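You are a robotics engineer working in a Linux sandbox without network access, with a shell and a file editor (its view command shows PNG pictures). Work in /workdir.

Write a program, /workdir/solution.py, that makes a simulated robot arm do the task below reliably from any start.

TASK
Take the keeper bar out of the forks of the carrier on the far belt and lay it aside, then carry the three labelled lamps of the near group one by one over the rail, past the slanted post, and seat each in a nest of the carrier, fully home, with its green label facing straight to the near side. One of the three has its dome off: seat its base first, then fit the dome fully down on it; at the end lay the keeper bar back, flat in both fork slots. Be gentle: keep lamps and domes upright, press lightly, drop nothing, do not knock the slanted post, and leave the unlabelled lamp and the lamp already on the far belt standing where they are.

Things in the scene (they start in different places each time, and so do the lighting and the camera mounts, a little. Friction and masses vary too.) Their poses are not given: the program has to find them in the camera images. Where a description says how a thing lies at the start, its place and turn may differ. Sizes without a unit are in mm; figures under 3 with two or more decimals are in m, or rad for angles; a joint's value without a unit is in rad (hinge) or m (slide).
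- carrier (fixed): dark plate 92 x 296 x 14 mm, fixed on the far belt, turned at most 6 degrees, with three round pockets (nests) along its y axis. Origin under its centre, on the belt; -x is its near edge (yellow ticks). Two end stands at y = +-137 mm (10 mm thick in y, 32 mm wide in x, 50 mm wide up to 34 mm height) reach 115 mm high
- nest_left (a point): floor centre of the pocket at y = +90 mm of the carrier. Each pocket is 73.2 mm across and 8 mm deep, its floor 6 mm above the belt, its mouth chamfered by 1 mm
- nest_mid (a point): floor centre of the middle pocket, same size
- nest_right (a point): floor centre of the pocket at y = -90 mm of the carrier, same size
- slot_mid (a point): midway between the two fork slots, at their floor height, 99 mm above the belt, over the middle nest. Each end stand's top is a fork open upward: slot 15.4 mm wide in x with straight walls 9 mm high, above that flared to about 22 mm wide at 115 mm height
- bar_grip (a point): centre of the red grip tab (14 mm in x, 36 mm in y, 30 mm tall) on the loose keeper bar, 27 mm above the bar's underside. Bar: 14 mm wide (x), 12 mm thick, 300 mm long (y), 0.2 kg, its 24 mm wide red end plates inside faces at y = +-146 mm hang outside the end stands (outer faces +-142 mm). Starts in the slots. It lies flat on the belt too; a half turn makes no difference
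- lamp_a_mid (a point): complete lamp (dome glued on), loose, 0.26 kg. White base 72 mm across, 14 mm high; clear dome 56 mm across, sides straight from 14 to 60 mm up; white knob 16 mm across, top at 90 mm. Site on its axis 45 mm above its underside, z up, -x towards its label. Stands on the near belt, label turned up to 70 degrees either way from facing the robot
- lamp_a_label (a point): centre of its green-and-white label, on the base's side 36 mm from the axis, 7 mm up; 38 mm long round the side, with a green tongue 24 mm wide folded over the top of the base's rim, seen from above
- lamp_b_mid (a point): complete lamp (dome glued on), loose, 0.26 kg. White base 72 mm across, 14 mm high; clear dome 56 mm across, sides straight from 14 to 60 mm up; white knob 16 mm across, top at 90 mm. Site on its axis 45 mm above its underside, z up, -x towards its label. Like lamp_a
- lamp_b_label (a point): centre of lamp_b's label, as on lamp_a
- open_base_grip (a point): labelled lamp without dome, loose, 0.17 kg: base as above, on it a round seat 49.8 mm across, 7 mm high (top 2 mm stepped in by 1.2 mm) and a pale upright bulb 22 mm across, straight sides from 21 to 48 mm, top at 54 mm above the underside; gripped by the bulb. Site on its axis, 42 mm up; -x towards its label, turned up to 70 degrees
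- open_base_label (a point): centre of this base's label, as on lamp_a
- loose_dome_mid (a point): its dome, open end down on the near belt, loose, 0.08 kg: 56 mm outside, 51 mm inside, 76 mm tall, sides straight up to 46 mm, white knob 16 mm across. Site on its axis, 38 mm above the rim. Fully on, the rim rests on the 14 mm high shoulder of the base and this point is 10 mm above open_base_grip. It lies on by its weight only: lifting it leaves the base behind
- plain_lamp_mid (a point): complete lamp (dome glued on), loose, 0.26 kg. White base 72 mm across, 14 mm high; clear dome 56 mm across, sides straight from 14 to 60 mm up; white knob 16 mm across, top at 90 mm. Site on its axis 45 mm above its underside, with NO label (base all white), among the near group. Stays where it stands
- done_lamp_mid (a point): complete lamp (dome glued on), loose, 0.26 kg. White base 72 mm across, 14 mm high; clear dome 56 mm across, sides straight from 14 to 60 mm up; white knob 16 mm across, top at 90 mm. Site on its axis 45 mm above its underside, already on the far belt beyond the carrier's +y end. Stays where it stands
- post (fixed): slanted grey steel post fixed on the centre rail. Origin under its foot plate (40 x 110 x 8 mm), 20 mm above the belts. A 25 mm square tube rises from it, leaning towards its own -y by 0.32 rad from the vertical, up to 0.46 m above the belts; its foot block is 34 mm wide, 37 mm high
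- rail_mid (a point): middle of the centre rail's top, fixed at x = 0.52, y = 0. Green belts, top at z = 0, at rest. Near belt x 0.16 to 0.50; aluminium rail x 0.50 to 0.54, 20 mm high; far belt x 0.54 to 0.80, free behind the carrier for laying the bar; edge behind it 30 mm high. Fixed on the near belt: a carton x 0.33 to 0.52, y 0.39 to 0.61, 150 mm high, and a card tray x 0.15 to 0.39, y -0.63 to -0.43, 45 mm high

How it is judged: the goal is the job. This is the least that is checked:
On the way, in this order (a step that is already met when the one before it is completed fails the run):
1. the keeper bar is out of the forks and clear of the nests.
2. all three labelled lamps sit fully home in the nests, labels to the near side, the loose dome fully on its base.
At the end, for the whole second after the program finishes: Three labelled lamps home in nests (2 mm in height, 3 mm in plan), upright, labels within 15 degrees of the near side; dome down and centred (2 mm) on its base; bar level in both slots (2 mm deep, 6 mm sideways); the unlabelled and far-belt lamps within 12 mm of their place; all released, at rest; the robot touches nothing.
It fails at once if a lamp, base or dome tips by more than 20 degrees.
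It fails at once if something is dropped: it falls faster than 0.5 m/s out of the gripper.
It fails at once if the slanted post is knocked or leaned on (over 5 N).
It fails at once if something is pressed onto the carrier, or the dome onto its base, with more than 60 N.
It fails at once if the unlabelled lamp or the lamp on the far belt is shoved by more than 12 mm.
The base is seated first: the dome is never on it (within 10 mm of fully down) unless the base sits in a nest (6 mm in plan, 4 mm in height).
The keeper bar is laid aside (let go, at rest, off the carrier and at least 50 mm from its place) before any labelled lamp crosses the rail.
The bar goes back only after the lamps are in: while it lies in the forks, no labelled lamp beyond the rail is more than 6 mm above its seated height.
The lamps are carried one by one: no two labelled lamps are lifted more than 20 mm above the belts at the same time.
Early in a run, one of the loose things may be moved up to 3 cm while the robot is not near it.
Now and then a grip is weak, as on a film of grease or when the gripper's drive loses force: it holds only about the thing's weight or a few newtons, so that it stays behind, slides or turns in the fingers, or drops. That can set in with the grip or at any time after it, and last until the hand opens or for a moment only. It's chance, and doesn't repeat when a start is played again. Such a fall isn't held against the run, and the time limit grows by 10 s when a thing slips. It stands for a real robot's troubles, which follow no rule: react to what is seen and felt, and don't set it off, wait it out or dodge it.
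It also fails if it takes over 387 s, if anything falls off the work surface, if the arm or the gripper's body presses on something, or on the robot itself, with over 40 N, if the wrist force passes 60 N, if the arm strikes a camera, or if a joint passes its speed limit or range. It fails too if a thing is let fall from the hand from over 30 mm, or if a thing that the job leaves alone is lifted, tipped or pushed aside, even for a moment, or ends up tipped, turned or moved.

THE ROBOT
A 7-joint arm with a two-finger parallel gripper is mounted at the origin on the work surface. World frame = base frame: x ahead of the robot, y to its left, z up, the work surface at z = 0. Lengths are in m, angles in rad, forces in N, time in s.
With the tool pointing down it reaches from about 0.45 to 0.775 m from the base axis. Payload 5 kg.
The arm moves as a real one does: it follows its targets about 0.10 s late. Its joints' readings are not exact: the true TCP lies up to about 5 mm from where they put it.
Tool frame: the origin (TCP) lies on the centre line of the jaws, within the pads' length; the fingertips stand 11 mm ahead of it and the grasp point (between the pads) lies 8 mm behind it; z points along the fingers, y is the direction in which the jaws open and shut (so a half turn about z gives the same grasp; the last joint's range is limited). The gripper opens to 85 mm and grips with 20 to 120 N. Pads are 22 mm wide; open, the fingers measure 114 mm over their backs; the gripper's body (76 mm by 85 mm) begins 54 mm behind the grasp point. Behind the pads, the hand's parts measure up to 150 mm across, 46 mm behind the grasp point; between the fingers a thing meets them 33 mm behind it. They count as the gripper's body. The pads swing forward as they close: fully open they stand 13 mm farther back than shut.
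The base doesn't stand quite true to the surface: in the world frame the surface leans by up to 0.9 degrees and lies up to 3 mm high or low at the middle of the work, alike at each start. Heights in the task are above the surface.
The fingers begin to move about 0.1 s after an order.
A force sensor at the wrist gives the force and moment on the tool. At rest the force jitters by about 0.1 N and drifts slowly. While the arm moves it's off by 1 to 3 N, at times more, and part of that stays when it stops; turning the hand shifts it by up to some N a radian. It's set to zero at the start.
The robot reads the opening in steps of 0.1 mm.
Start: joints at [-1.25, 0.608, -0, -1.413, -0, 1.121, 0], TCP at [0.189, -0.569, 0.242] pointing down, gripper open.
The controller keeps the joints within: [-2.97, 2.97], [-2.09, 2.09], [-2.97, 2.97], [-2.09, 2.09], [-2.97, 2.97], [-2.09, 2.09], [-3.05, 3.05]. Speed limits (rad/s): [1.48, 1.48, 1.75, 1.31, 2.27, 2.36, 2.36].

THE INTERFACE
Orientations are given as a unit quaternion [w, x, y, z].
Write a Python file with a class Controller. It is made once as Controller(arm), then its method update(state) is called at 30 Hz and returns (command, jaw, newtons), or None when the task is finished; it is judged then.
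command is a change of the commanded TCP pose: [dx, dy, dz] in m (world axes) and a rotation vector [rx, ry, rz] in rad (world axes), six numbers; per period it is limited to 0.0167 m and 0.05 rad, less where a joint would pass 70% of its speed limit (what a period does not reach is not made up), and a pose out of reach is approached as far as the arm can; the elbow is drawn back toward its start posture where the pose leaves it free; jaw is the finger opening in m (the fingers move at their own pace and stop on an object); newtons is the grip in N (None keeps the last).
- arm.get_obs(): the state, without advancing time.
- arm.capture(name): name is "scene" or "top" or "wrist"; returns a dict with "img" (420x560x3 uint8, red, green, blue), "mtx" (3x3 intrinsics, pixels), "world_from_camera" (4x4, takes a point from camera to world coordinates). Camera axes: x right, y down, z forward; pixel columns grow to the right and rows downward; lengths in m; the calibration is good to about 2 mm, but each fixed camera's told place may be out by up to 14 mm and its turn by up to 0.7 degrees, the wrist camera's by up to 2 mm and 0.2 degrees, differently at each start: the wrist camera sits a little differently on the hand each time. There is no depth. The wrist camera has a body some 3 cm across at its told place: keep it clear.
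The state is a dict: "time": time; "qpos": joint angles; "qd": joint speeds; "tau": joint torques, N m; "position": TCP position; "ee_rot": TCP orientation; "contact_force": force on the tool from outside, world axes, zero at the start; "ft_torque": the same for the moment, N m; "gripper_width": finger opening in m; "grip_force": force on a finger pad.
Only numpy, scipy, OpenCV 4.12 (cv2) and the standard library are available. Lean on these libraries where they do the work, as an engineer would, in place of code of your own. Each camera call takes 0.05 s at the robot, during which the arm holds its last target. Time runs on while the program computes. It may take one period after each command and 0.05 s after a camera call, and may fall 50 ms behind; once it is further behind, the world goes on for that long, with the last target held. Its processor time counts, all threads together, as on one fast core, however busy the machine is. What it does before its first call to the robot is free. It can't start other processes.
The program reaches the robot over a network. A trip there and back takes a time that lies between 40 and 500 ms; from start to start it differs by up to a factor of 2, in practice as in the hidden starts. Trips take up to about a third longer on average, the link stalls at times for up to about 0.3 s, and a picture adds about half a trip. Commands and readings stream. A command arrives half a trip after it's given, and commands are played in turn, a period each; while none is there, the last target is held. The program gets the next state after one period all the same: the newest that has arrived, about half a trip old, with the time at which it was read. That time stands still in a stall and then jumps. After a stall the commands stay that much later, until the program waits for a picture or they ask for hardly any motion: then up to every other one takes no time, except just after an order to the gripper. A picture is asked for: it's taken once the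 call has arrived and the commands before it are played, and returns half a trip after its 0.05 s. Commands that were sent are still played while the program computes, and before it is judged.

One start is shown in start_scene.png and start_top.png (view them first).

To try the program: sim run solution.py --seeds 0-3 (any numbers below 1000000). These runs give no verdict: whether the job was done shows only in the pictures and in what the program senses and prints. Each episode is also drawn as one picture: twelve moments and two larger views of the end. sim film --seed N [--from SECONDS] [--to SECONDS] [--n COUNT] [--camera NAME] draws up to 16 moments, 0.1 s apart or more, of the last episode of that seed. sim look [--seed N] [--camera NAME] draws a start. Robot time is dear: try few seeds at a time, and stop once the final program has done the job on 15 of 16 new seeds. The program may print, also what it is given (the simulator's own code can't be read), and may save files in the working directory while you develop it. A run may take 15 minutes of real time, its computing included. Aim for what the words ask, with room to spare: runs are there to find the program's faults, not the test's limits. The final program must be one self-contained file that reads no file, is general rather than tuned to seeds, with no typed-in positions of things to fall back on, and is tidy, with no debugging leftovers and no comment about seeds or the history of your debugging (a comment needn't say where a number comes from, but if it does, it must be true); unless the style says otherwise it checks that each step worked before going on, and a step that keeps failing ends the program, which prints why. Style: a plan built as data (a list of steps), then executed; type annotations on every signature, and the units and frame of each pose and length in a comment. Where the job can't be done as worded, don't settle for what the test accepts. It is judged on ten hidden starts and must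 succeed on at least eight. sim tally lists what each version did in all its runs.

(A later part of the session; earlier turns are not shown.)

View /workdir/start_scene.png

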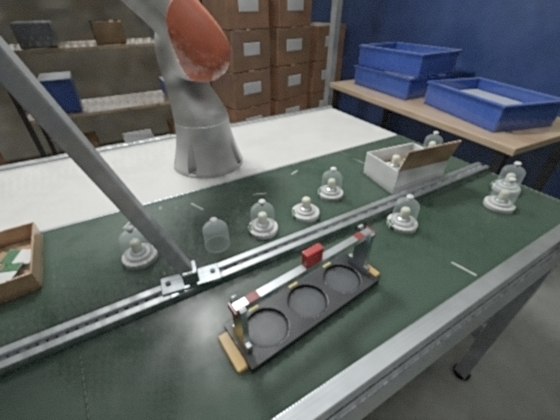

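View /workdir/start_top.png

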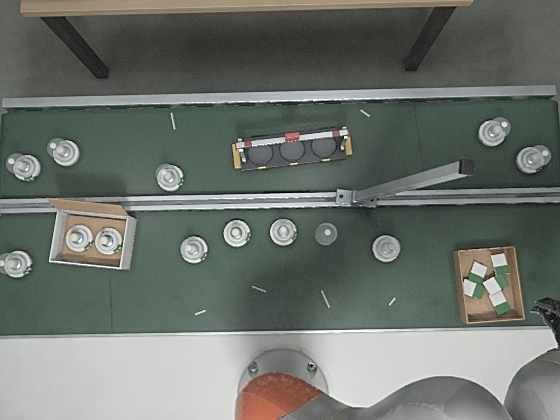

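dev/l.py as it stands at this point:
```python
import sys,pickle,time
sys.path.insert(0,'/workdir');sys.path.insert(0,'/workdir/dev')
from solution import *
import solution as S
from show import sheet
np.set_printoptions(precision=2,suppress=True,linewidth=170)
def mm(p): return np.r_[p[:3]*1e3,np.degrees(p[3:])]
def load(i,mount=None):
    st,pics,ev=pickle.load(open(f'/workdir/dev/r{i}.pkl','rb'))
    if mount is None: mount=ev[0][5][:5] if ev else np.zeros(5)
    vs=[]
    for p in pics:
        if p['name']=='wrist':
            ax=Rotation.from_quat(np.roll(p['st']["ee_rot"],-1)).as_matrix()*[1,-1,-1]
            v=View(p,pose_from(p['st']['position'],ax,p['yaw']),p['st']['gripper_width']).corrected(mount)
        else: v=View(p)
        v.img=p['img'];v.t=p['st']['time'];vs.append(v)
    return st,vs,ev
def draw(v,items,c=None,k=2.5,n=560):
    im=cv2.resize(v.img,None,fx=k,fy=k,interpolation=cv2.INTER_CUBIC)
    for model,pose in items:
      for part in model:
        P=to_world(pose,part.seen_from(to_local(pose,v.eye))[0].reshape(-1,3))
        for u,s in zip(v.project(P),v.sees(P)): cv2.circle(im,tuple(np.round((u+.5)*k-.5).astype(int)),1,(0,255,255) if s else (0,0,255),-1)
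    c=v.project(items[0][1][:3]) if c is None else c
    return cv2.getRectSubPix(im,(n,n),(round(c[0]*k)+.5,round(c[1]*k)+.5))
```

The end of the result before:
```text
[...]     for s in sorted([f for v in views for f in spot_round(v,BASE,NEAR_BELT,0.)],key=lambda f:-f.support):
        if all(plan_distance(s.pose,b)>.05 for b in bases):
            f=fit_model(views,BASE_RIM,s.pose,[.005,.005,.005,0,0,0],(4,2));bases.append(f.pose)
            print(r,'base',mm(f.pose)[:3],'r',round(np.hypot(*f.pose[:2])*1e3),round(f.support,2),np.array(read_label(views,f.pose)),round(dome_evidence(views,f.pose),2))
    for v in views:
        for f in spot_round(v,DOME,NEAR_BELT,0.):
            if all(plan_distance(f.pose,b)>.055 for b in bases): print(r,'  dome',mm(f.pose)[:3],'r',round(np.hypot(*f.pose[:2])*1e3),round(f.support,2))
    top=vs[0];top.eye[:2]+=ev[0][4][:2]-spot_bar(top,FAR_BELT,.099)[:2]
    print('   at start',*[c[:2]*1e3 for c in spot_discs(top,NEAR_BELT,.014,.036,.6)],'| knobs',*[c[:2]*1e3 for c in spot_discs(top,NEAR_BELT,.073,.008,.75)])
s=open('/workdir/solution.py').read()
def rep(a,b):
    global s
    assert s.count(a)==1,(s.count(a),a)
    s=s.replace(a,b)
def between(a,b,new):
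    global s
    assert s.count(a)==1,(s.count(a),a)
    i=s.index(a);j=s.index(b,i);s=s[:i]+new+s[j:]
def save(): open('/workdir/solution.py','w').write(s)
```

```bash
cd /workdir && ls -la dev pics | head -120; sim look --help 2>&1 | head -20; cat dev/show.py
```

View /workdir/pics/look_8.png

View /workdir/pics/look_9.png

```text
dev:
total 830652
drwxr-xr-x 2 agent agent     4096 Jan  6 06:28 .
drwxr-xr-x 4 agent agent     4096 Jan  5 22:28 ..
-rw-r--r-- 1 agent agent      463 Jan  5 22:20 a.py
-rw-r--r-- 1 agent agent     1712 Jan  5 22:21 b.py
-rw-r--r-- 1 agent agent     1781 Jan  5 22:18 base.py
-rw-r--r-- 1 agent agent     2109 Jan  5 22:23 c.py
-rw-r--r-- 1 agent agent     1206 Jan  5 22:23 d.py
-rw-r--r-- 1 agent agent      951 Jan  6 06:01 drop.py
-rw-r--r-- 1 agent agent     1936 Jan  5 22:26 e.py
-rw-r--r-- 1 agent agent      305 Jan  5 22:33 ed.py
-rw-r--r-- 1 agent agent      775 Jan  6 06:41 f.py
-rw-r--r-- 1 agent agent     1361 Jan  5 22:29 g.py
-rw-r--r-- 1 agent agent      135 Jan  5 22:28 go.sh
-rw-r--r-- 1 agent agent     1375 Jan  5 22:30 h.py
-rw-r--r-- 1 agent agent      590 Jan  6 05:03 holds.py
-rw-r--r-- 1 agent agent     3597 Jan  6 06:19 hook.py
-rw-r--r-- 1 agent agent     2050 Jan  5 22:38 k.py
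-rw-r--r-- 1 agent agent     1981 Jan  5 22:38 k2.py
-rw-r--r-- 1 agent agent     1284 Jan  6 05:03 l.py
-rw-r--r-- 1 agent agent     3240 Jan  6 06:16 mc.py
-rw-r--r-- 1 agent agent    32831 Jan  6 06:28 out.txt
-rw-r--r-- 1 agent agent  2118592 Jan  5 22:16 p0.pkl
-rw-r--r-- 1 agent agent      461 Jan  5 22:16 p0.py
-rw-r--r-- 1 agent agent     2537 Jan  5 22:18 p1.py
-rw-r--r-- 1 agent agent  8804885 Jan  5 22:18 p1_0.pkl
-rw-r--r-- 1 agent agent  8804885 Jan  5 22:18 p1_1.pkl
-rw-r--r-- 1 agent agent     3022 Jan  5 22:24 p2.py
-rw-r--r-- 1 agent agent  9179355 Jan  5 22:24 p2_0.pkl
-rw-r--r-- 1 agent agent 21993210 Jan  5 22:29 r0.pkl
-rw-r--r-- 1 agent agent 22247214 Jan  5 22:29 r1.pkl
-rw-r--r-- 1 agent agent 40758512 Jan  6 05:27 r10.pkl
-rw-r--r-- 1 agent agent 39347448 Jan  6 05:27 r11.pkl
-rw-r--r-- 1 agent agent 24218627 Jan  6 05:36 r12.pkl
-rw-r--r-- 1 agent agent 31604382 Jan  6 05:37 r13.pkl
-rw-r--r-- 1 agent agent 33395501 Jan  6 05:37 r14.pkl
-rw-r--r-- 1 agent agent 13329525 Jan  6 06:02 r15.pkl
-rw-r--r-- 1 agent agent 13370030 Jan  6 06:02 r16.pkl
-rw-r--r-- 1 agent agent 52246074 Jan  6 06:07 r17.pkl
-rw-r--r-- 1 agent agent 20817025 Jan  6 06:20 r18.pkl
-rw-r--r-- 1 agent agent 20829406 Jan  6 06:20 r19.pkl
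-rw-r--r-- 1 agent agent 45576047 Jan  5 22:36 r2.pkl
-rw-r--r-- 1 agent agent 26248546 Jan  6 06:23 r20.pkl
-rw-r--r-- 1 agent agent 43447114 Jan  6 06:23 r21.pkl
-rw-r--r-- 1 agent agent 48743256 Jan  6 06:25 r22.pkl
-rw-r--r-- 1 agent agent 67108864 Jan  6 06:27 r23.pkl
-rw-r--r-- 1 agent agent 48944618 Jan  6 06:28 r24.pkl
-rw-r--r-- 1 agent agent 44669873 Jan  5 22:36 r3.pkl
-rw-r--r-- 1 agent agent 13470446 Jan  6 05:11 r4.pkl
-rw-r--r-- 1 agent agent 20829213 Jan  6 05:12 r5.pkl
-rw-r--r-- 1 agent agent 18832382 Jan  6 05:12 r6.pkl
-rw-r--r-- 1 agent agent 35271666 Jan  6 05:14 r7.pkl
-rw-r--r-- 1 agent agent 35049496 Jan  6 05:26 r8.pkl
-rw-r--r-- 1 agent agent 38986157 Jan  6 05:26 r9.pkl
-rw-r--r-- 1 agent agent    68850 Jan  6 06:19 run.py
-rw-r--r-- 1 agent agent    23076 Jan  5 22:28 s1.py
-rw-r--r-- 1 agent agent    28298 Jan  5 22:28 s2.py
-rw-r--r-- 1 agent agent      669 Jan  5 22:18 show.py
-rw-r--r-- 1 agent agent      188 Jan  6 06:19 sum.sh
-rw-r--r-- 1 agent agent     1055 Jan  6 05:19 sv.py
-rw-r--r-- 1 agent agent      317 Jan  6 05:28 tr.py
-rw-r--r-- 1 agent agent     1686 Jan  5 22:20 v.py
-rw-r--r-- 1 agent agent      722 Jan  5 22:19 z.py

pics:
total 57688
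drwxr-xr-x 2 agent agent    4096 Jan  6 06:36 .
drwxr-xr-x 4 agent agent    4096 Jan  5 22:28 ..
-rw-r--r-- 1 agent agent 1888812 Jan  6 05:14 film_12_4.png
-rw-r--r-- 1 agent agent 1906327 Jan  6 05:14 film_12_5.png
-rw-r--r-- 1 agent agent 1866422 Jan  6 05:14 film_12_6.png
-rw-r--r-- 1 agent agent 1954071 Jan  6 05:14 film_12_7.png
-rw-r--r-- 1 agent agent 1933242 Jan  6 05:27 film_16_4.png
-rw-r--r-- 1 agent agent 1983597 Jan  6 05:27 film_16_5.png
-rw-r--r-- 1 agent agent 1905510 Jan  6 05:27 film_16_6.png
-rw-r--r-- 1 agent agent 1955876 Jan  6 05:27 film_16_7.png
-rw-r--r-- 1 agent agent 1910414 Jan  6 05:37 film_19_10.png
-rw-r--r-- 1 agent agent 1909737 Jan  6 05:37 film_19_8.png
-rw-r--r-- 1 agent agent 1999024 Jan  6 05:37 film_19_9.png
-rw-r--r-- 1 agent agent 1923663 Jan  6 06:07 film_22_10.png
-rw-r--r-- 1 agent agent 1948631 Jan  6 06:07 film_22_8.png
-rw-r--r-- 1 agent agent 1939338 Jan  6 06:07 film_22_9.png
-rw-r--r-- 1 agent agent 1852016 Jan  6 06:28 film_30_11.png
-rw-r--r-- 1 agent agent 1839020 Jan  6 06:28 film_30_12.png
-rw-r--r-- 1 agent agent 1935620 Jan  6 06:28 film_30_13.png
-rw-r--r-- 1 agent agent 1830665 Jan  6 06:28 film_30_14.png
-rw-r--r-- 1 agent agent 1521700 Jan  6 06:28 film_30_15.png
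-rw-r--r-- 1 agent agent 1904435 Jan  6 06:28 film_30_16.png
-rw-r--r-- 1 agent agent 1900266 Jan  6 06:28 film_30_17.png
-rw-r--r-- 1 agent agent 1914014 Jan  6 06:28 film_30_18.png
-rw-r--r-- 1 agent agent 1909581 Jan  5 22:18 film_3_2.png
-rw-r--r-- 1 agent agent 1907543 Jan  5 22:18 film_3_3.png
-rw-r--r-- 1 agent agent 1801019 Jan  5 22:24 film_4_3.png
-rw-r--r-- 1 agent agent 1858586 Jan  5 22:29 film_6_3.png
-rw-r--r-- 1 agent agent 1751899 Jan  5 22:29 film_6_4.png
-rw-r--r-- 1 agent agent 1953518 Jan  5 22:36 film_8_3.png
-rw-r--r-- 1 agent agent 1847049 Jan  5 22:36 film_8_4.png
-rw-r--r-- 1 agent agent  336704 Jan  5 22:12 look_1.png
-rw-r--r-- 1 agent agent  329359 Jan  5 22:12 look_2.png
-rw-r--r-- 1 agent agent  328738 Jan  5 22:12 look_3.png
-rw-r--r-- 1 agent agent  333954 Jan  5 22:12 look_4.png
-rw-r--r-- 1 agent agent  329958 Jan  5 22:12 look_5.png
-rw-r--r-- 1 agent agent  327024 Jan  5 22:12 look_6.png
-rw-r--r-- 1 agent agent  312843 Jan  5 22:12 look_7.png
-rw-r--r-- 1 agent agent  323281 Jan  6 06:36 look_8.png
-rw-r--r-- 1 agent agent  318976 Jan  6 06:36 look_9.png
-rw-r--r-- 1 agent agent 1298668 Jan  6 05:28 part_0_7.png
usage: sim look [-h] [--seed SEED] [--camera CAMERA]

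options:
  -h, --help       show this help message and exit
  --seed SEED
  --camera CAMERA
import pickle,sys,cv2,numpy as np
def sheet(ims,fn='/workdir/m.png',c=3):
    ims=list(ims)
    while len(ims)%c: ims.append(np.zeros_like(ims[0]))
    cv2.imwrite(fn,np.vstack([np.hstack(ims[i:i+c]) for i in range(0,len(ims),c)])[:,:,::-1])
if __name__=='__main__':
    log,pics=pickle.load(open(sys.argv[1],'rb'))[:2]
    idx=eval(sys.argv[2]) if len(sys.argv)>2 else range(len(pics))
    k=float(sys.argv[3]) if len(sys.argv)>3 else 1
    sheet([cv2.putText(cv2.resize(pics[i]['img'],None,fx=k,fy=k,interpolation=cv2.INTER_CUBIC),str(i),(5,20),0,.7,(255,255,0),2) for i in idx],sys.argv[4] if len(sys.argv)>4 else '/workdir/m.png',c=min(len(idx),3 if k<1.3 else 2))
```

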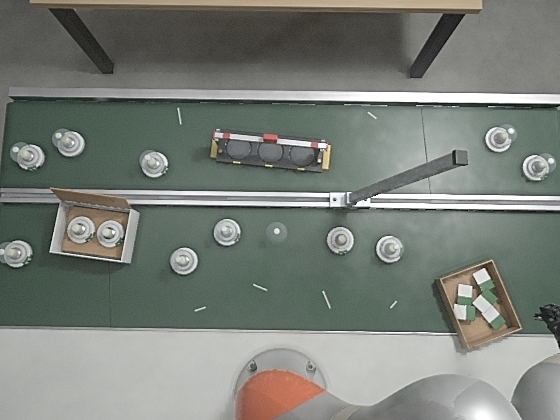

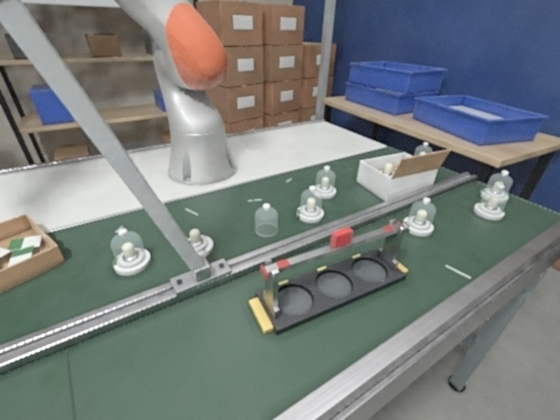

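```bash
cd /workdir && rm -f dev/r23.pkl && cat > dev/p3.py <<'E'
import pickle,os
class Controller:
    def __init__(s,arm): s.arm=arm
    def update(s,st):
        d=[s.arm.capture('top'),s.arm.capture('scene')]
        import hashlib
        n=hashlib.md5(d[0]['world_from_camera'].tobytes()).hexdigest()[:6]
        pickle.dump(d,open(f'/workdir/dev/t_{n}.pkl','wb'));print(n)
        return None
E
touch dev/r23.pkl; sim run dev/p3.py --seeds 0-18 2>&1 | tail -70
```

```text
    af83e2
seed 2: ran (2.73 s)
  peaks (forces smoothed over 0.04 s; joint_speed as a share of its limit): {'wrist_N': 0.03, 'joint_speed': 0.0}
  printed:
    958833
seed 3: ran (2.27 s)
  peaks (forces smoothed over 0.04 s; joint_speed as a share of its limit): {'wrist_N': 0.03, 'joint_speed': 0.0}
  printed:
    162501
seed 4: ran (2.97 s)
  peaks (forces smoothed over 0.04 s; joint_speed as a share of its limit): {'wrist_N': 0.03, 'joint_speed': 0.0}
  printed:
    700bd1
seed 5: ran (2.36 s)
  peaks (forces smoothed over 0.04 s; joint_speed as a share of its limit): {'wrist_N': 0.03, 'joint_speed': 0.0}
  printed:
    dcd37b
seed 6: ran (2.35 s)
  peaks (forces smoothed over 0.04 s; joint_speed as a share of its limit): {'wrist_N': 0.03, 'joint_speed': 0.0}
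  printed:
    6c372c
seed 7: ran (2.28 s)
  peaks (forces smoothed over 0.04 s; joint_speed as a share of its limit): {'wrist_N': 0.03, 'joint_speed': 0.0}
  printed:
    ba8ec1
seed 8: ran (2.59 s)
  peaks (forces smoothed over 0.04 s; joint_speed as a share of its limit): {'wrist_N': 0.03, 'joint_speed': 0.0}
  printed:
    1fb8a4
seed 9: ran (2.56 s)
  peaks (forces smoothed over 0.04 s; joint_speed as a share of its limit): {'wrist_N': 0.03, 'joint_speed': 0.0}
  printed:
    4b9e4f
seed 10: ran (2.81 s)
  peaks (forces smoothed over 0.04 s; joint_speed as a share of its limit): {'wrist_N': 0.03, 'joint_speed': 0.0}
  printed:
    f104a9
seed 11: ran (2.79 s)
  peaks (forces smoothed over 0.04 s; joint_speed as a share of its limit): {'wrist_N': 0.03, 'joint_speed': 0.0}
  printed:
    59c7da
seed 12: ran (2.58 s)
  peaks (forces smoothed over 0.04 s; joint_speed as a share of its limit): {'wrist_N': 0.03, 'joint_speed': 0.0}
  printed:
    a7f5e6
seed 13: ran (2.23 s)
  peaks (forces smoothed over 0.04 s; joint_speed as a share of its limit): {'wrist_N': 0.03, 'joint_speed': 0.0}
  printed:
    d26096
seed 14: ran (2.72 s)
  peaks (forces smoothed over 0.04 s; joint_speed as a share of its limit): {'wrist_N': 0.03, 'joint_speed': 0.0}
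  printed:
    9b846f
seed 15: ran (2.78 s)
  peaks (forces smoothed over 0.04 s; joint_speed as a share of its limit): {'wrist_N': 0.03, 'joint_speed': 0.0}
  printed:
    a809ad
seed 16: ran (2.33 s)
  peaks (forces smoothed over 0.04 s; joint_speed as a share of its limit): {'wrist_N': 0.03, 'joint_speed': 0.0}
  printed:
    01cfe0
seed 17: ran (2.66 s)
  peaks (forces smoothed over 0.04 s; joint_speed as a share of its limit): {'wrist_N': 0.03, 'joint_speed': 0.0}
  printed:
    4ddb78
seed 18: ran (2.4 s)
  peaks (forces smoothed over 0.04 s; joint_speed as a share of its limit): {'wrist_N': 0.03, 'joint_speed': 0.0}
  printed:
    b12d6e
19 run
```

```bash
cd /workdir/dev && cat > tp.py <<'E'
from l import *
import glob,os
names={2:'958833',3:'162501',4:'700bd1',5:'dcd37b',6:'6c372c',7:'ba8ec1',8:'1fb8a4',9:'4b9e4f',10:'f104a9',11:'59c7da',12:'a7f5e6',13:'d26096',14:'9b846f',15:'a809ad',16:'01cfe0',17:'4ddb78',18:'b12d6e',1:'af83e2'}
inv={v:k for k,v in names.items()}
T={}
for i,f in enumerate(sorted(glob.glob('t_*.pkl'),key=os.path.getmtime)):
    d=pickle.load(open(f,'rb'));vs=[View(x) for x in d]
    for v,x in zip(vs,d): v.img=x['img']
    T[inv.get(f[2:8],100+i)]=vs
T=dict(sorted(T.items()))
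if __name__=='__main__':
    sheet([cv2.putText(v[0].img[80:340,130:530].copy(),str(k),(5,20),0,.7,(255,255,0),2) for k,v in T.items()],c=4)
    for k,v in T.items(): print(k,v[0].eye*1e3,v[1].eye*1e3)
E
python3 tp.py
```

View /workdir/m.png

```text
1 [ 289.85   19.56 1309.38] [ 941.81 -271.45  419.78]
2 [ 308.42   32.79 1323.37] [ 952.51 -239.61  443.33]
3 [ 320.51   16.48 1322.6 ] [ 954.35 -253.23  445.27]
4 [ 292.55    5.29 1309.35] [ 951.13 -230.52  451.62]
5 [ 303.87   28.72 1299.11] [ 945.95 -259.32  448.24]
6 [ 327.57    4.77 1307.2 ] [ 939.43 -251.17  457.1 ]
7 [ 284.51    5.81 1295.62] [ 927.68 -262.94  421.81]
8 [ 325.8    21.61 1311.63] [ 973.47 -248.37  420.65]
9 [ 309.51   20.78 1317.84] [ 938.33 -240.9   434.55]
10 [ 331.53    2.54 1321.05] [ 938.85 -240.02  447.6 ]
11 [ 296.73    8.74 1323.23] [ 929.05 -233.64  444.6 ]
12 [ 309.32   24.51 1303.02] [ 940.9  -239.78  453.49]
13 [ 328.29   16.99 1322.27] [ 956.16 -244.9   450.55]
14 [ 324.     23.59 1310.67] [ 952.21 -256.04  440.06]
15 [ 305.92   19.97 1320.55] [ 934.93 -275.68  428.79]
16 [ 299.11   -5.8  1316.15] [ 962.28 -249.2   426.47]
17 [ 327.34   31.67 1300.81] [ 952.76 -258.51  448.1 ]
18 [ 316.87   -1.12 1308.39] [ 948.68 -245.78  423.06]
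103 [ 317.12    5.86 1294.53] [ 935.96 -252.05  465.73]
```

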